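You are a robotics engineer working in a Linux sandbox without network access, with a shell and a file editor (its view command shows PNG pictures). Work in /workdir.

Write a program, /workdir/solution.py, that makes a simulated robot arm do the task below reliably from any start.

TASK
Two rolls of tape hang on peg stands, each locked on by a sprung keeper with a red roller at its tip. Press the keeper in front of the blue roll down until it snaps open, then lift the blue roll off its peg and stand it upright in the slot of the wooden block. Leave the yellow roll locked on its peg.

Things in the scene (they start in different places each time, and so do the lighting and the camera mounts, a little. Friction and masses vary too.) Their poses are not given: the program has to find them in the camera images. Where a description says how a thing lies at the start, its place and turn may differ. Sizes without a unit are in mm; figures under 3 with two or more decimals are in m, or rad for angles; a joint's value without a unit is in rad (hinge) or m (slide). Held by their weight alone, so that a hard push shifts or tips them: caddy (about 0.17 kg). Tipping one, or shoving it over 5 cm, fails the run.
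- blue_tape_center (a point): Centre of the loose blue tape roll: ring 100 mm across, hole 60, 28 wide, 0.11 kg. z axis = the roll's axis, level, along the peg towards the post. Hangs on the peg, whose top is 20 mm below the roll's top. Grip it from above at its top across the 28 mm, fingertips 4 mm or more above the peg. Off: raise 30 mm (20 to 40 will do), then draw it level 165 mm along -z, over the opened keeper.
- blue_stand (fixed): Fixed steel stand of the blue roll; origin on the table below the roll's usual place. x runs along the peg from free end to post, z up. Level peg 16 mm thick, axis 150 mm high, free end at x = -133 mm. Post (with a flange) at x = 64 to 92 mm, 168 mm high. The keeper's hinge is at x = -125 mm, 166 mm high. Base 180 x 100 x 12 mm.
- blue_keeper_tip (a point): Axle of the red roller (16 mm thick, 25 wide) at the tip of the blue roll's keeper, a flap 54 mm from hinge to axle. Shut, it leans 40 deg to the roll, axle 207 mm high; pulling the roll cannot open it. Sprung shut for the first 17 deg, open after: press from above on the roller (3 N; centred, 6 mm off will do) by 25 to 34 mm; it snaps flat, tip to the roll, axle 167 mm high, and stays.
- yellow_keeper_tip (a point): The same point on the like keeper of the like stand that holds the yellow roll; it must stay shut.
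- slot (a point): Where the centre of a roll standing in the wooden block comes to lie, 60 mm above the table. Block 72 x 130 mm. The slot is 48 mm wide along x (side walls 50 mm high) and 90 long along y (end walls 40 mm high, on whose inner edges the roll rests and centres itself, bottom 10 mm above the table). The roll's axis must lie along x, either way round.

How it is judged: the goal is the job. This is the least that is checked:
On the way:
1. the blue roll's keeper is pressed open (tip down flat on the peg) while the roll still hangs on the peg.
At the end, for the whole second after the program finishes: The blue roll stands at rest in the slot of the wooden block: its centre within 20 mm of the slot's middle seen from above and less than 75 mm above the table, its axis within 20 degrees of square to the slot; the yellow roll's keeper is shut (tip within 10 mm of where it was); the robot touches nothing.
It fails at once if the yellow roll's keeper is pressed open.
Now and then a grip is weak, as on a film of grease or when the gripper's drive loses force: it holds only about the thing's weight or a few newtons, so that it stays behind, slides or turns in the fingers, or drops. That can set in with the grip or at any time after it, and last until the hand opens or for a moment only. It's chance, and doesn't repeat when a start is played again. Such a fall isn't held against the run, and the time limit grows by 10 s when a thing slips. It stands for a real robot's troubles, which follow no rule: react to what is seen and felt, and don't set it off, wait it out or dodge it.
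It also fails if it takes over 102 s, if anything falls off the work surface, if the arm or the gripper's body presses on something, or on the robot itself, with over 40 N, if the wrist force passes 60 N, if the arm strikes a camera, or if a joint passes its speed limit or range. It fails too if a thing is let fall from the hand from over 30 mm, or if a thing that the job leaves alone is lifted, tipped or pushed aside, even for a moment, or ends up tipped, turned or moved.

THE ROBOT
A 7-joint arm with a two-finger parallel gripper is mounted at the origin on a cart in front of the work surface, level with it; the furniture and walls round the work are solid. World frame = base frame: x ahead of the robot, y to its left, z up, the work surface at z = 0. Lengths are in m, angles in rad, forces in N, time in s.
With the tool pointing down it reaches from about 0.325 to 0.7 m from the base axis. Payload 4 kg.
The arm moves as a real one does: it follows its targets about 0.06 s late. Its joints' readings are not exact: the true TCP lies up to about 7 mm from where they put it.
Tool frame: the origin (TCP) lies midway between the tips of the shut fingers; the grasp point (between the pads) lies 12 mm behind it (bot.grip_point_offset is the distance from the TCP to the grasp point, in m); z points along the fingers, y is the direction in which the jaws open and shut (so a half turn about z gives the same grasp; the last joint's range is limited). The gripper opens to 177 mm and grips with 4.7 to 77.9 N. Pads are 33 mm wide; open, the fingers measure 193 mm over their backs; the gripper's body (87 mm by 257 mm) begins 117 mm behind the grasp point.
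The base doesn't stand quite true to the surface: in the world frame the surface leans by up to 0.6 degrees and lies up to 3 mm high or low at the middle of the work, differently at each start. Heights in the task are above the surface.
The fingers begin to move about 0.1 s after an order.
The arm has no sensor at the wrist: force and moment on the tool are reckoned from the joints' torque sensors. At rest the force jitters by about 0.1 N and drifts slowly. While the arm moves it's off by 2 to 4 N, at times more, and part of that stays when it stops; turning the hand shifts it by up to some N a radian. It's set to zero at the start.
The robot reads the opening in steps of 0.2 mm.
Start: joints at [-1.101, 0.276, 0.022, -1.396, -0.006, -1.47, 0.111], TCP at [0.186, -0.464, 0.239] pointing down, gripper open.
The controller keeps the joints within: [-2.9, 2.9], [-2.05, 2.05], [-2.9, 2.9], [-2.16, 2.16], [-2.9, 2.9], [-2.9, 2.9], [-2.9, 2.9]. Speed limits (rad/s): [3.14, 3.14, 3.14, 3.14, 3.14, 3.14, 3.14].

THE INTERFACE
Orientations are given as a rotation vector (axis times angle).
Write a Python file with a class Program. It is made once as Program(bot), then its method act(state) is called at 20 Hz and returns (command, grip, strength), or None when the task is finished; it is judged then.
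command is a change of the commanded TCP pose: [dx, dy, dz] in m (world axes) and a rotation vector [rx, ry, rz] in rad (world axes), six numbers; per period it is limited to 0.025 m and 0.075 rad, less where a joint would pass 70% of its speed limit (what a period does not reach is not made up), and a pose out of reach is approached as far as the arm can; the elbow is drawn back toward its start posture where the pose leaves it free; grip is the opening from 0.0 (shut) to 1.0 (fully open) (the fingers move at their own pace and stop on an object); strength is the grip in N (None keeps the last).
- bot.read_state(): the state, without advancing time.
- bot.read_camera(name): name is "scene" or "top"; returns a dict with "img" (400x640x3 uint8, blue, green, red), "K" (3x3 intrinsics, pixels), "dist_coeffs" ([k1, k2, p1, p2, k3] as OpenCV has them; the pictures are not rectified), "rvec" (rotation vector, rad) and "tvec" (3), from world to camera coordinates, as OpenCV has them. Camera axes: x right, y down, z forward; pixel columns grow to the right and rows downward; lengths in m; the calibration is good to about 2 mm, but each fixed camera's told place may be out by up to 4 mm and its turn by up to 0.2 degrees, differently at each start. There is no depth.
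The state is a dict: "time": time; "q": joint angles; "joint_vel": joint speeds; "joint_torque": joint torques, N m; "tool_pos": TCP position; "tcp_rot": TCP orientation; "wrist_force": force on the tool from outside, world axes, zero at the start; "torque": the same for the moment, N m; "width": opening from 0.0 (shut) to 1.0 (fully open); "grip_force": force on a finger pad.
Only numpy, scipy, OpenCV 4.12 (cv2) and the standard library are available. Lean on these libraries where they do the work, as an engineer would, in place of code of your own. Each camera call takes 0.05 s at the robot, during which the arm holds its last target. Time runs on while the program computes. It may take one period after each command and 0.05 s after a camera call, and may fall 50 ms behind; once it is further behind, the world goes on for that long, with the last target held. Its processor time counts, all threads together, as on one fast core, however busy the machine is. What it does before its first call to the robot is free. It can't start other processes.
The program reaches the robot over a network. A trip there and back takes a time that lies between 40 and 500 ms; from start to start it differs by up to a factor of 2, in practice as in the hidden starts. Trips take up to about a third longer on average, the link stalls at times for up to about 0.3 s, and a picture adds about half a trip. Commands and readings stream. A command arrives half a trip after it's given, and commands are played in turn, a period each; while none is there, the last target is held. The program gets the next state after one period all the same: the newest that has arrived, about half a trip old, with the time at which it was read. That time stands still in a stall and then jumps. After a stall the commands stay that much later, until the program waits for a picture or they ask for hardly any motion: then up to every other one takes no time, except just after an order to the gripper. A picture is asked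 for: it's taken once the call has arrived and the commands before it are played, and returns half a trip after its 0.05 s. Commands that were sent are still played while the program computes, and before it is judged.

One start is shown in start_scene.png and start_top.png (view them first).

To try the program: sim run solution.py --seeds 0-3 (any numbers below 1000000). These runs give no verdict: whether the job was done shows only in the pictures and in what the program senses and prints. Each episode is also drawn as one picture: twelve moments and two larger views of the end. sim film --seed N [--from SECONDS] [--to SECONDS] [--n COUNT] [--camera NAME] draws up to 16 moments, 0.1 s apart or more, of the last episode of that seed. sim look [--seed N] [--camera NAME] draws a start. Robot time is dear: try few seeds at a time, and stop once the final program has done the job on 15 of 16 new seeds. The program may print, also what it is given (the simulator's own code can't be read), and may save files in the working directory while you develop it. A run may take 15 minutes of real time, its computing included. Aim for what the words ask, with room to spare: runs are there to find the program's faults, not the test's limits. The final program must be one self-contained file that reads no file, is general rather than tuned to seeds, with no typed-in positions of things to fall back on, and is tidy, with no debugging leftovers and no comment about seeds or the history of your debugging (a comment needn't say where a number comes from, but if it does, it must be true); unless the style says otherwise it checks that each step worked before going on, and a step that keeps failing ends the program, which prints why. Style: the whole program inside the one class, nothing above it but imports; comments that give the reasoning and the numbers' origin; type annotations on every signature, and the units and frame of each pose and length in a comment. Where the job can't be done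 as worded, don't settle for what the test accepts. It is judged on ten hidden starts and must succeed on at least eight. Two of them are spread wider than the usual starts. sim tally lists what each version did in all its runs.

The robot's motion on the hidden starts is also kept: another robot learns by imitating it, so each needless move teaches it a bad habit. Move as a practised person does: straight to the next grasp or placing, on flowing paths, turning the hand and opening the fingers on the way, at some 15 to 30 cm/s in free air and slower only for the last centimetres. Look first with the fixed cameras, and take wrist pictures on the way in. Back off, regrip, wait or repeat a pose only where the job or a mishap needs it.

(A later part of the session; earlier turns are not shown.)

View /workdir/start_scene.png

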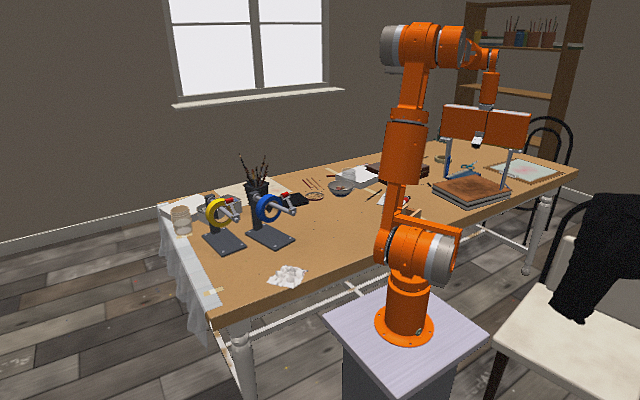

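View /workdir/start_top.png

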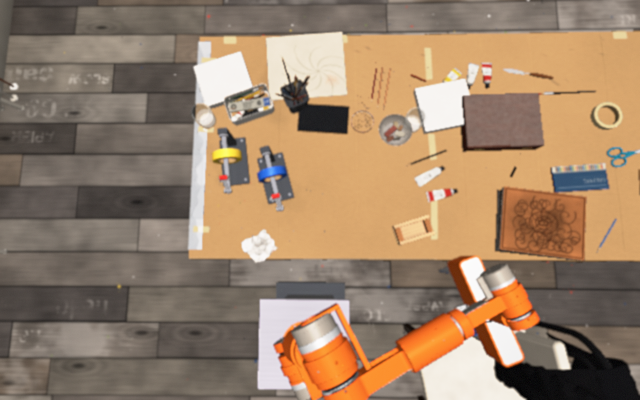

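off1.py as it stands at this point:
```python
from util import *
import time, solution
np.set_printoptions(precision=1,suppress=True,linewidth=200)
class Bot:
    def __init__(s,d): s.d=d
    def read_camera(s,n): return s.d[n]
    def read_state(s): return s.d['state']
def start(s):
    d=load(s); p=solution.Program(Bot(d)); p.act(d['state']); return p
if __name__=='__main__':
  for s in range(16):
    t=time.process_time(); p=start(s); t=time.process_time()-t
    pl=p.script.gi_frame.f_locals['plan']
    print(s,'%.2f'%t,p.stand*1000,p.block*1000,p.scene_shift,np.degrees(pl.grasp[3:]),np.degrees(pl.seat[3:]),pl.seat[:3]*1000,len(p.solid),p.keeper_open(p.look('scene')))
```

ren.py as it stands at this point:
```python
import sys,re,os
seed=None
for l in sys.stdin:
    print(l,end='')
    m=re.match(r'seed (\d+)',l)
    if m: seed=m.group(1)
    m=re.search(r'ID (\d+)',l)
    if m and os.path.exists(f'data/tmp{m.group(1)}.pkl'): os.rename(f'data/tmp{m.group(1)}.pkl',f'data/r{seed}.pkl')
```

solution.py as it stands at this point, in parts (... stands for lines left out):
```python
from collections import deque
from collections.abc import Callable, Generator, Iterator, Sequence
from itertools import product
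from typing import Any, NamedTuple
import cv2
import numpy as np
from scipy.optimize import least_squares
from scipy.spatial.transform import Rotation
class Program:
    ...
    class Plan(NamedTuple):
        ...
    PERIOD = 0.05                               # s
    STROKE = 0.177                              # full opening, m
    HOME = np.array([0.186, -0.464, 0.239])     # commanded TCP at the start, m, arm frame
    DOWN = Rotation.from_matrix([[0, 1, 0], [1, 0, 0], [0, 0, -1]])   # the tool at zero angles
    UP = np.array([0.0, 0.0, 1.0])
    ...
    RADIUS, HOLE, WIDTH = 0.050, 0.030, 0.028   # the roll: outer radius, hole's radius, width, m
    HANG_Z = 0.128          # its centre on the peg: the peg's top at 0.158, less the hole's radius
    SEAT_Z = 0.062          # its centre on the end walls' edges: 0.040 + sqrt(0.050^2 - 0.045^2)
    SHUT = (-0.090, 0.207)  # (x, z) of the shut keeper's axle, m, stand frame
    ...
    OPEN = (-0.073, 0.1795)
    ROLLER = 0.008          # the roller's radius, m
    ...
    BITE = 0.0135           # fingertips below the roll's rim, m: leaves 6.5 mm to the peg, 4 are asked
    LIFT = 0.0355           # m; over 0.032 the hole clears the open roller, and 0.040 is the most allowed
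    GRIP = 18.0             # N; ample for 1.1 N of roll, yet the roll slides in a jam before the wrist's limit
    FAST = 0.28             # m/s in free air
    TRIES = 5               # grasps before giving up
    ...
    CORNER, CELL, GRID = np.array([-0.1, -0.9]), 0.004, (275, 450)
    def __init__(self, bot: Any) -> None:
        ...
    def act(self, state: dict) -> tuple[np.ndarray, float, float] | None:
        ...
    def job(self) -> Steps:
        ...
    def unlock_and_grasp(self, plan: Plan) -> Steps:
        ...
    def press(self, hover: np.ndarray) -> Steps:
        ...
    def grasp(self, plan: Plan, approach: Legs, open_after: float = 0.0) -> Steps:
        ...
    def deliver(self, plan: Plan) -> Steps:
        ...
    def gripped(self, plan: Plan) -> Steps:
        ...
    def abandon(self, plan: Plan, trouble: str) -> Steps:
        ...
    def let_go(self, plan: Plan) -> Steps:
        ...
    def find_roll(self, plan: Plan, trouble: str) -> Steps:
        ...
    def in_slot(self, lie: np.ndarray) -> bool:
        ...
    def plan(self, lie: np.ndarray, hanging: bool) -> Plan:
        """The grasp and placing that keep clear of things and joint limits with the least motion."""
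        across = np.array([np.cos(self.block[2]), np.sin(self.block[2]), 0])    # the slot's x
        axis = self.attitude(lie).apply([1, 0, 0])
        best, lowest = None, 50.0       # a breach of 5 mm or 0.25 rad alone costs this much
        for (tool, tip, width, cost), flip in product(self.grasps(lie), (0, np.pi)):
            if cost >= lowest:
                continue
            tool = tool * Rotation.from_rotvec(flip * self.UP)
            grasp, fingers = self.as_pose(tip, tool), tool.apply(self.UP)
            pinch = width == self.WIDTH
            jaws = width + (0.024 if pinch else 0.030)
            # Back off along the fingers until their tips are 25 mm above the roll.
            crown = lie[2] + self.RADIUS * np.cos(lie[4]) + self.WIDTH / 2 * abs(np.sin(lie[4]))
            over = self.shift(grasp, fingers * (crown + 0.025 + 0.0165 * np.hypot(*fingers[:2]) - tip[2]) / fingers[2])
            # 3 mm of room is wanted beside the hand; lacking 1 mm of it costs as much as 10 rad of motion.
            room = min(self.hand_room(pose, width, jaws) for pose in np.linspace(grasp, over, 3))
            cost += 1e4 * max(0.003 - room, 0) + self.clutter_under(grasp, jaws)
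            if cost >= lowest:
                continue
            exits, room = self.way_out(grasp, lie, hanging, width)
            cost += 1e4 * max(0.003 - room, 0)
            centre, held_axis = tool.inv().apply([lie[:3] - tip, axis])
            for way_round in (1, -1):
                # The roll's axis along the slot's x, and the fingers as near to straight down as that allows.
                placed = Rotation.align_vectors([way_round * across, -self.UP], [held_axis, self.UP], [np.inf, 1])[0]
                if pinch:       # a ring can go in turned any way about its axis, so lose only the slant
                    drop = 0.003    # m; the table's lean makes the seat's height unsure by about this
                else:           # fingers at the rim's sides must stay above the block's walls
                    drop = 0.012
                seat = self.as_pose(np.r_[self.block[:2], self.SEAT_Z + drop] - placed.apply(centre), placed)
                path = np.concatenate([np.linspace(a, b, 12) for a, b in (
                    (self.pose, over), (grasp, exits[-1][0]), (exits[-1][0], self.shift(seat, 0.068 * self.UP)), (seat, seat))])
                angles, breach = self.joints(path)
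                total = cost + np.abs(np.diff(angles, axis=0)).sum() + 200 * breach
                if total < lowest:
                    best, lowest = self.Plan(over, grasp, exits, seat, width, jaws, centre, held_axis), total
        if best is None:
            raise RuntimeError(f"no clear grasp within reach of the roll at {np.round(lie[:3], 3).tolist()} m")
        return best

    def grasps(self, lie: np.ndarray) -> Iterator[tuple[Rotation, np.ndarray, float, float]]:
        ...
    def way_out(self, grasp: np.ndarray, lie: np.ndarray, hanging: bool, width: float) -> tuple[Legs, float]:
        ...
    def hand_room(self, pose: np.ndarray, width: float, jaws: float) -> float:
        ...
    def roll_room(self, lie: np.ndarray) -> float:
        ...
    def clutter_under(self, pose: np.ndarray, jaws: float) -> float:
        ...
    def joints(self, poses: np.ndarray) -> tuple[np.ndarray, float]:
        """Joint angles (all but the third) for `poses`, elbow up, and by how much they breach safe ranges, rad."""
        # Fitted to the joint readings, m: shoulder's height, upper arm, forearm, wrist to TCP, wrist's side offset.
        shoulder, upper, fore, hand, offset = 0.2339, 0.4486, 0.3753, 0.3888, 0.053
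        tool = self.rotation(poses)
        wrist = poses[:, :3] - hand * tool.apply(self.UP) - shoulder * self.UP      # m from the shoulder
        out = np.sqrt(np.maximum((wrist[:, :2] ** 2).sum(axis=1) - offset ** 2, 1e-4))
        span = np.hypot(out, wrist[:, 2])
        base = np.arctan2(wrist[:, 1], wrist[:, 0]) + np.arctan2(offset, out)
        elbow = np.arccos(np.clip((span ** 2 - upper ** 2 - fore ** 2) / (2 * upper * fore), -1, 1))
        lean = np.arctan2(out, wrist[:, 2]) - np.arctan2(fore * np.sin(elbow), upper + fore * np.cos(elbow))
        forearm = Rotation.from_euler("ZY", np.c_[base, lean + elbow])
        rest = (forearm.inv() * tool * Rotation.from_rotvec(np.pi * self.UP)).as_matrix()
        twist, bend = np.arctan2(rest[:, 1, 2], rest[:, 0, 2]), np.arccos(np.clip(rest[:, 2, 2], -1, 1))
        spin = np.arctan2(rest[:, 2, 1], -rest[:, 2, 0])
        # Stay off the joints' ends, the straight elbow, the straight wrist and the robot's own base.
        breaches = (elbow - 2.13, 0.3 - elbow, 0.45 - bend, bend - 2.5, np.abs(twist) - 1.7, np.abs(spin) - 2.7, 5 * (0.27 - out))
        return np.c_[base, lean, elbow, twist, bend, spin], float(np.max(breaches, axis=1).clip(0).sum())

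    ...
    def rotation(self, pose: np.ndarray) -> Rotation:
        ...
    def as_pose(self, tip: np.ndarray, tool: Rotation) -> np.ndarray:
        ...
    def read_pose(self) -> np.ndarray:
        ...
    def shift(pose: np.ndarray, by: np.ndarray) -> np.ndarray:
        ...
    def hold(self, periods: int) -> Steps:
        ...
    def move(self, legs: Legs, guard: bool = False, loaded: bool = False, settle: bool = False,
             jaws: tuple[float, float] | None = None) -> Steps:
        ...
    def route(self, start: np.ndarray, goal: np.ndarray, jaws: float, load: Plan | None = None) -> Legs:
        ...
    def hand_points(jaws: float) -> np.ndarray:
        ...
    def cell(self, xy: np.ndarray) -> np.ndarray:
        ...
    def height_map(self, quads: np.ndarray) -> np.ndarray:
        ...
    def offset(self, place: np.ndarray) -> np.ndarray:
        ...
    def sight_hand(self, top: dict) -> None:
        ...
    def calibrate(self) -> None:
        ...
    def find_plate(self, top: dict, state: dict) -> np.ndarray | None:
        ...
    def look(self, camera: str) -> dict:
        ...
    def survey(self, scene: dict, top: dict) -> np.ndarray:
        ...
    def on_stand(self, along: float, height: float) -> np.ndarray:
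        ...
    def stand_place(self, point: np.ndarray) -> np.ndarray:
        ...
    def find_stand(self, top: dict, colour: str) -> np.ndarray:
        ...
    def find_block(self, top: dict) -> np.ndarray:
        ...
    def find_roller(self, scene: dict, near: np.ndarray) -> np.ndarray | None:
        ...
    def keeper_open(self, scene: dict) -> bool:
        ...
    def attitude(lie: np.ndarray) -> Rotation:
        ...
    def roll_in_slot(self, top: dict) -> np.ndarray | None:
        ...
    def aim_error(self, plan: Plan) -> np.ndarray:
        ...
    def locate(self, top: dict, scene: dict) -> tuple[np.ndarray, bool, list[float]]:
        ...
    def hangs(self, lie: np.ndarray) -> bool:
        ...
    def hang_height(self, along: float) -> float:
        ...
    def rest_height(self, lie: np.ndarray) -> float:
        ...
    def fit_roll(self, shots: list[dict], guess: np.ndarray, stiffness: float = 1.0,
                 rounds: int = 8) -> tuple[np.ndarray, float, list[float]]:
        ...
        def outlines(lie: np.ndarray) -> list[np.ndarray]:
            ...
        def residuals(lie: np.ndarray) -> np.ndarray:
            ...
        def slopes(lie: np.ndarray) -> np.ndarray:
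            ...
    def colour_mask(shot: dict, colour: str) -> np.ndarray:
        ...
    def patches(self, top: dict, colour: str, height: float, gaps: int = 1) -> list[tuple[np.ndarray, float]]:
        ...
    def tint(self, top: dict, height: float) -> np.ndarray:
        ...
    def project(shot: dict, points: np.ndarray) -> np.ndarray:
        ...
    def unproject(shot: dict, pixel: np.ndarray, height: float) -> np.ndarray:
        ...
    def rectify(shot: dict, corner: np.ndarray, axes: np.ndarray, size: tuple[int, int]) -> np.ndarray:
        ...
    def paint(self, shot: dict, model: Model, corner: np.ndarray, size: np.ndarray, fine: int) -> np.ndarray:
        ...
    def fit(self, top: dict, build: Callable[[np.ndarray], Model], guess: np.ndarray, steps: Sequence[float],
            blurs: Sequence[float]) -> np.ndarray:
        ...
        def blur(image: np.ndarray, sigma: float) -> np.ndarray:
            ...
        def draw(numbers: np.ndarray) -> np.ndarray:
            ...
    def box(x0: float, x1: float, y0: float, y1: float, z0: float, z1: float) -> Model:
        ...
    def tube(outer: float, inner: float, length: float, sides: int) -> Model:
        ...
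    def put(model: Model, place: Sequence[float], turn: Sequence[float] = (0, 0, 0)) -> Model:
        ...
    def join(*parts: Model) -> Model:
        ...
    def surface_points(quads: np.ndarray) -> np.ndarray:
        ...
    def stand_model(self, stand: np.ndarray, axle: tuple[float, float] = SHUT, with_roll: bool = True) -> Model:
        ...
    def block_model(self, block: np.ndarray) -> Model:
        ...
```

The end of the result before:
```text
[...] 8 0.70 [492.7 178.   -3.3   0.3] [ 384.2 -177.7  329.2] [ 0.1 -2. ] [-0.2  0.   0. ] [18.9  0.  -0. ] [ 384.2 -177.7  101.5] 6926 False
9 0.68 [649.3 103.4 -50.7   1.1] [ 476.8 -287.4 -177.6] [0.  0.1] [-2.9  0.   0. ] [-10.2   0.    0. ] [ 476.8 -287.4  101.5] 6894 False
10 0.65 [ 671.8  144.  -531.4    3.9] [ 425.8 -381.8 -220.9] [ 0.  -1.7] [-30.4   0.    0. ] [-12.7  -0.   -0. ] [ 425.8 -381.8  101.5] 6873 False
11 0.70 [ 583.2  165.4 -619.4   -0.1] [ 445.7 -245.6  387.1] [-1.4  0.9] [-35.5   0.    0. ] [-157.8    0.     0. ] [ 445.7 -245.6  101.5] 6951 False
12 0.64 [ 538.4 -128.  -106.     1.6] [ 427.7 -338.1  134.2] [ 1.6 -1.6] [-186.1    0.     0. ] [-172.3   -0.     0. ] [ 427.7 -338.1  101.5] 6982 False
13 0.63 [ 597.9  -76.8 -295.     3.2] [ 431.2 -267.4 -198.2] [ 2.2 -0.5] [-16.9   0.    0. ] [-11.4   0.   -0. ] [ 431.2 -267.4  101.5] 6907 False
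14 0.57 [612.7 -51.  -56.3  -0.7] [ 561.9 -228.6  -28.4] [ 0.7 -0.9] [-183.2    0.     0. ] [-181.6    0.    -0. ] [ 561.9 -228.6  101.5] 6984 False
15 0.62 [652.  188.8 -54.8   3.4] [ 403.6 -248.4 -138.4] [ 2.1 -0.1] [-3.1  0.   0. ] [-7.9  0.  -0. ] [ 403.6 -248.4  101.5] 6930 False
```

```bash
cd /workdir; python3 - <<'E'
s=open('solution.py').read()
s=s.replace("total = cost + np.abs(np.diff(angles, axis=0)).sum() + 200 * breach","total = cost + np.abs(np.diff(np.c_[angles, path[:, 3:]], axis=0)).sum() + 200 * breach")
s=s.replace("return np.c_[base, lean, elbow, twist, bend, spin], float","return np.c_[base, lean, elbow, twist, bend], float")
s=s.replace("Joint angles (all but the third) for","Angles of joints 1, 2, 4, 5 and 6 for")
open('solution.py','w').write(s)
E
export OMP_NUM_THREADS=1 OPENBLAS_NUM_THREADS=1; python3 off1.py | cut -d']' -f4,5 | paste - - - -;  sim run dev.py --seeds 2,10,16,17 | python3 ren.py
```

```text
 [-189.2    0.     0. ] [-201.8    0.     0. 	 [-156.    0.    0.] [-168.6    0.     0. 	 [-181.4    0.     0. ] [-187.1    0.    -0. 	 [-165.7    0.     0. ] [-202.7    0.     0. 
 [-168.1    0.     0. ] [-171.1    0.     0. 	 [-191.2    0.     0. ] [-177.2    0.     0. 	 [-191.1    0.     0. ] [-173.8    0.    -0. 	 [-175.5    0.     0. ] [-192.9    0.    -0. 
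 [-180.2    0.     0. ] [-161.1    0.     0. 	 [-182.9    0.     0. ] [-190.2    0.    -0. 	 [-210.4    0.     0. ] [-192.7    0.     0. 	 [-35.5   0.    0. ] [22.2  0.  -0. 
 [-186.1    0.     0. ] [-172.3   -0.     0. 	 [-196.9    0.     0. ] [-191.4    0.     0. 	 [-183.2    0.     0. ] [-181.6    0.    -0. 	 [-183.1    0.     0. ] [-187.9    0.     0. 
seed 2: ran (17.98 s, 0.46 s of it while the program computed)
  peaks (forces smoothed over 0.04 s; joint_speed as a share of its limit): {'wrist_N': 19.99, 'joint_speed': 0.29}
  printed:
    ID 79614219
    slot err x 1.7 y 0.8 z 62.0 yaw 0.8 tilt 6.0
    The blue roll stands in the slot.
    plates [[-2.3, 1.4], [3.7, -3.4]] rise 1.8 depth 33.7 Fpress 21 Fcarry 7 mingrip 0.0
seed 10: ran (18.67 s, 0.61 s of it while the program computed)
  peaks (forces smoothed over 0.04 s; joint_speed as a share of its limit): {'wrist_N': 19.82, 'joint_speed': 0.33}
  printed:
    ID 78145160
    slot err x 1.5 y -0.3 z 62.0 yaw -0.1 tilt 8.0
    The blue roll stands in the slot.
    plates [[-4.3, 3.2], [0.3, -4.7]] rise 1.3 depth 33.1 Fpress 21 Fcarry 9 mingrip 0.0
seed 16: ran (21.66 s, 0.84 s of it while the program computed)
  peaks (forces smoothed over 0.04 s; joint_speed as a share of its limit): {'wrist_N': 22.11, 'joint_speed': 0.38}
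  printed:
    ID 76046166
    The roll slipped on the peg; looking for it.
    plan t=10.9 lie [548.7 -70.5 128. ] [-0.4  0. ] True grasp [-180.4    0.     0. ] seat [-159.2    0.     0. ] 0.028 2 cpu 0.02
    slot err x -0.0 y 0.7 z 62.0 yaw 0.2 tilt 3.7
    The blue roll stands in the slot.
    plates [[-9.0, -3.3], [-6.0, -5.0]] rise 3.6 depth 33.9 Fpress 24 Fcarry 6 mingrip 0.0
seed 17: ran (18.73 s, 0.56 s of it while the program computed)
  peaks (forces smoothed over 0.04 s; joint_speed as a share of its limit): {'wrist_N': 19.95, 'joint_speed': 0.29}
  printed:
    ID 80777919
    slot err x 3.1 y -0.3 z 62.0 yaw 1.1 tilt 11.7
    The blue roll stands in the slot.
    plates [[-8.3, 1.9], None] rise 3.7 depth 33.5 Fpress 21 Fcarry 5 mingrip 0.0
seed 2 drawn, picture: /workdir/pics/film_28_2.png
seed 10 drawn, picture: /workdir/pics/film_28_10.png
seed 16 drawn, picture: /workdir/pics/film_28_16.png
seed 17 drawn, picture: /workdir/pics/film_28_17.png
4 run
```

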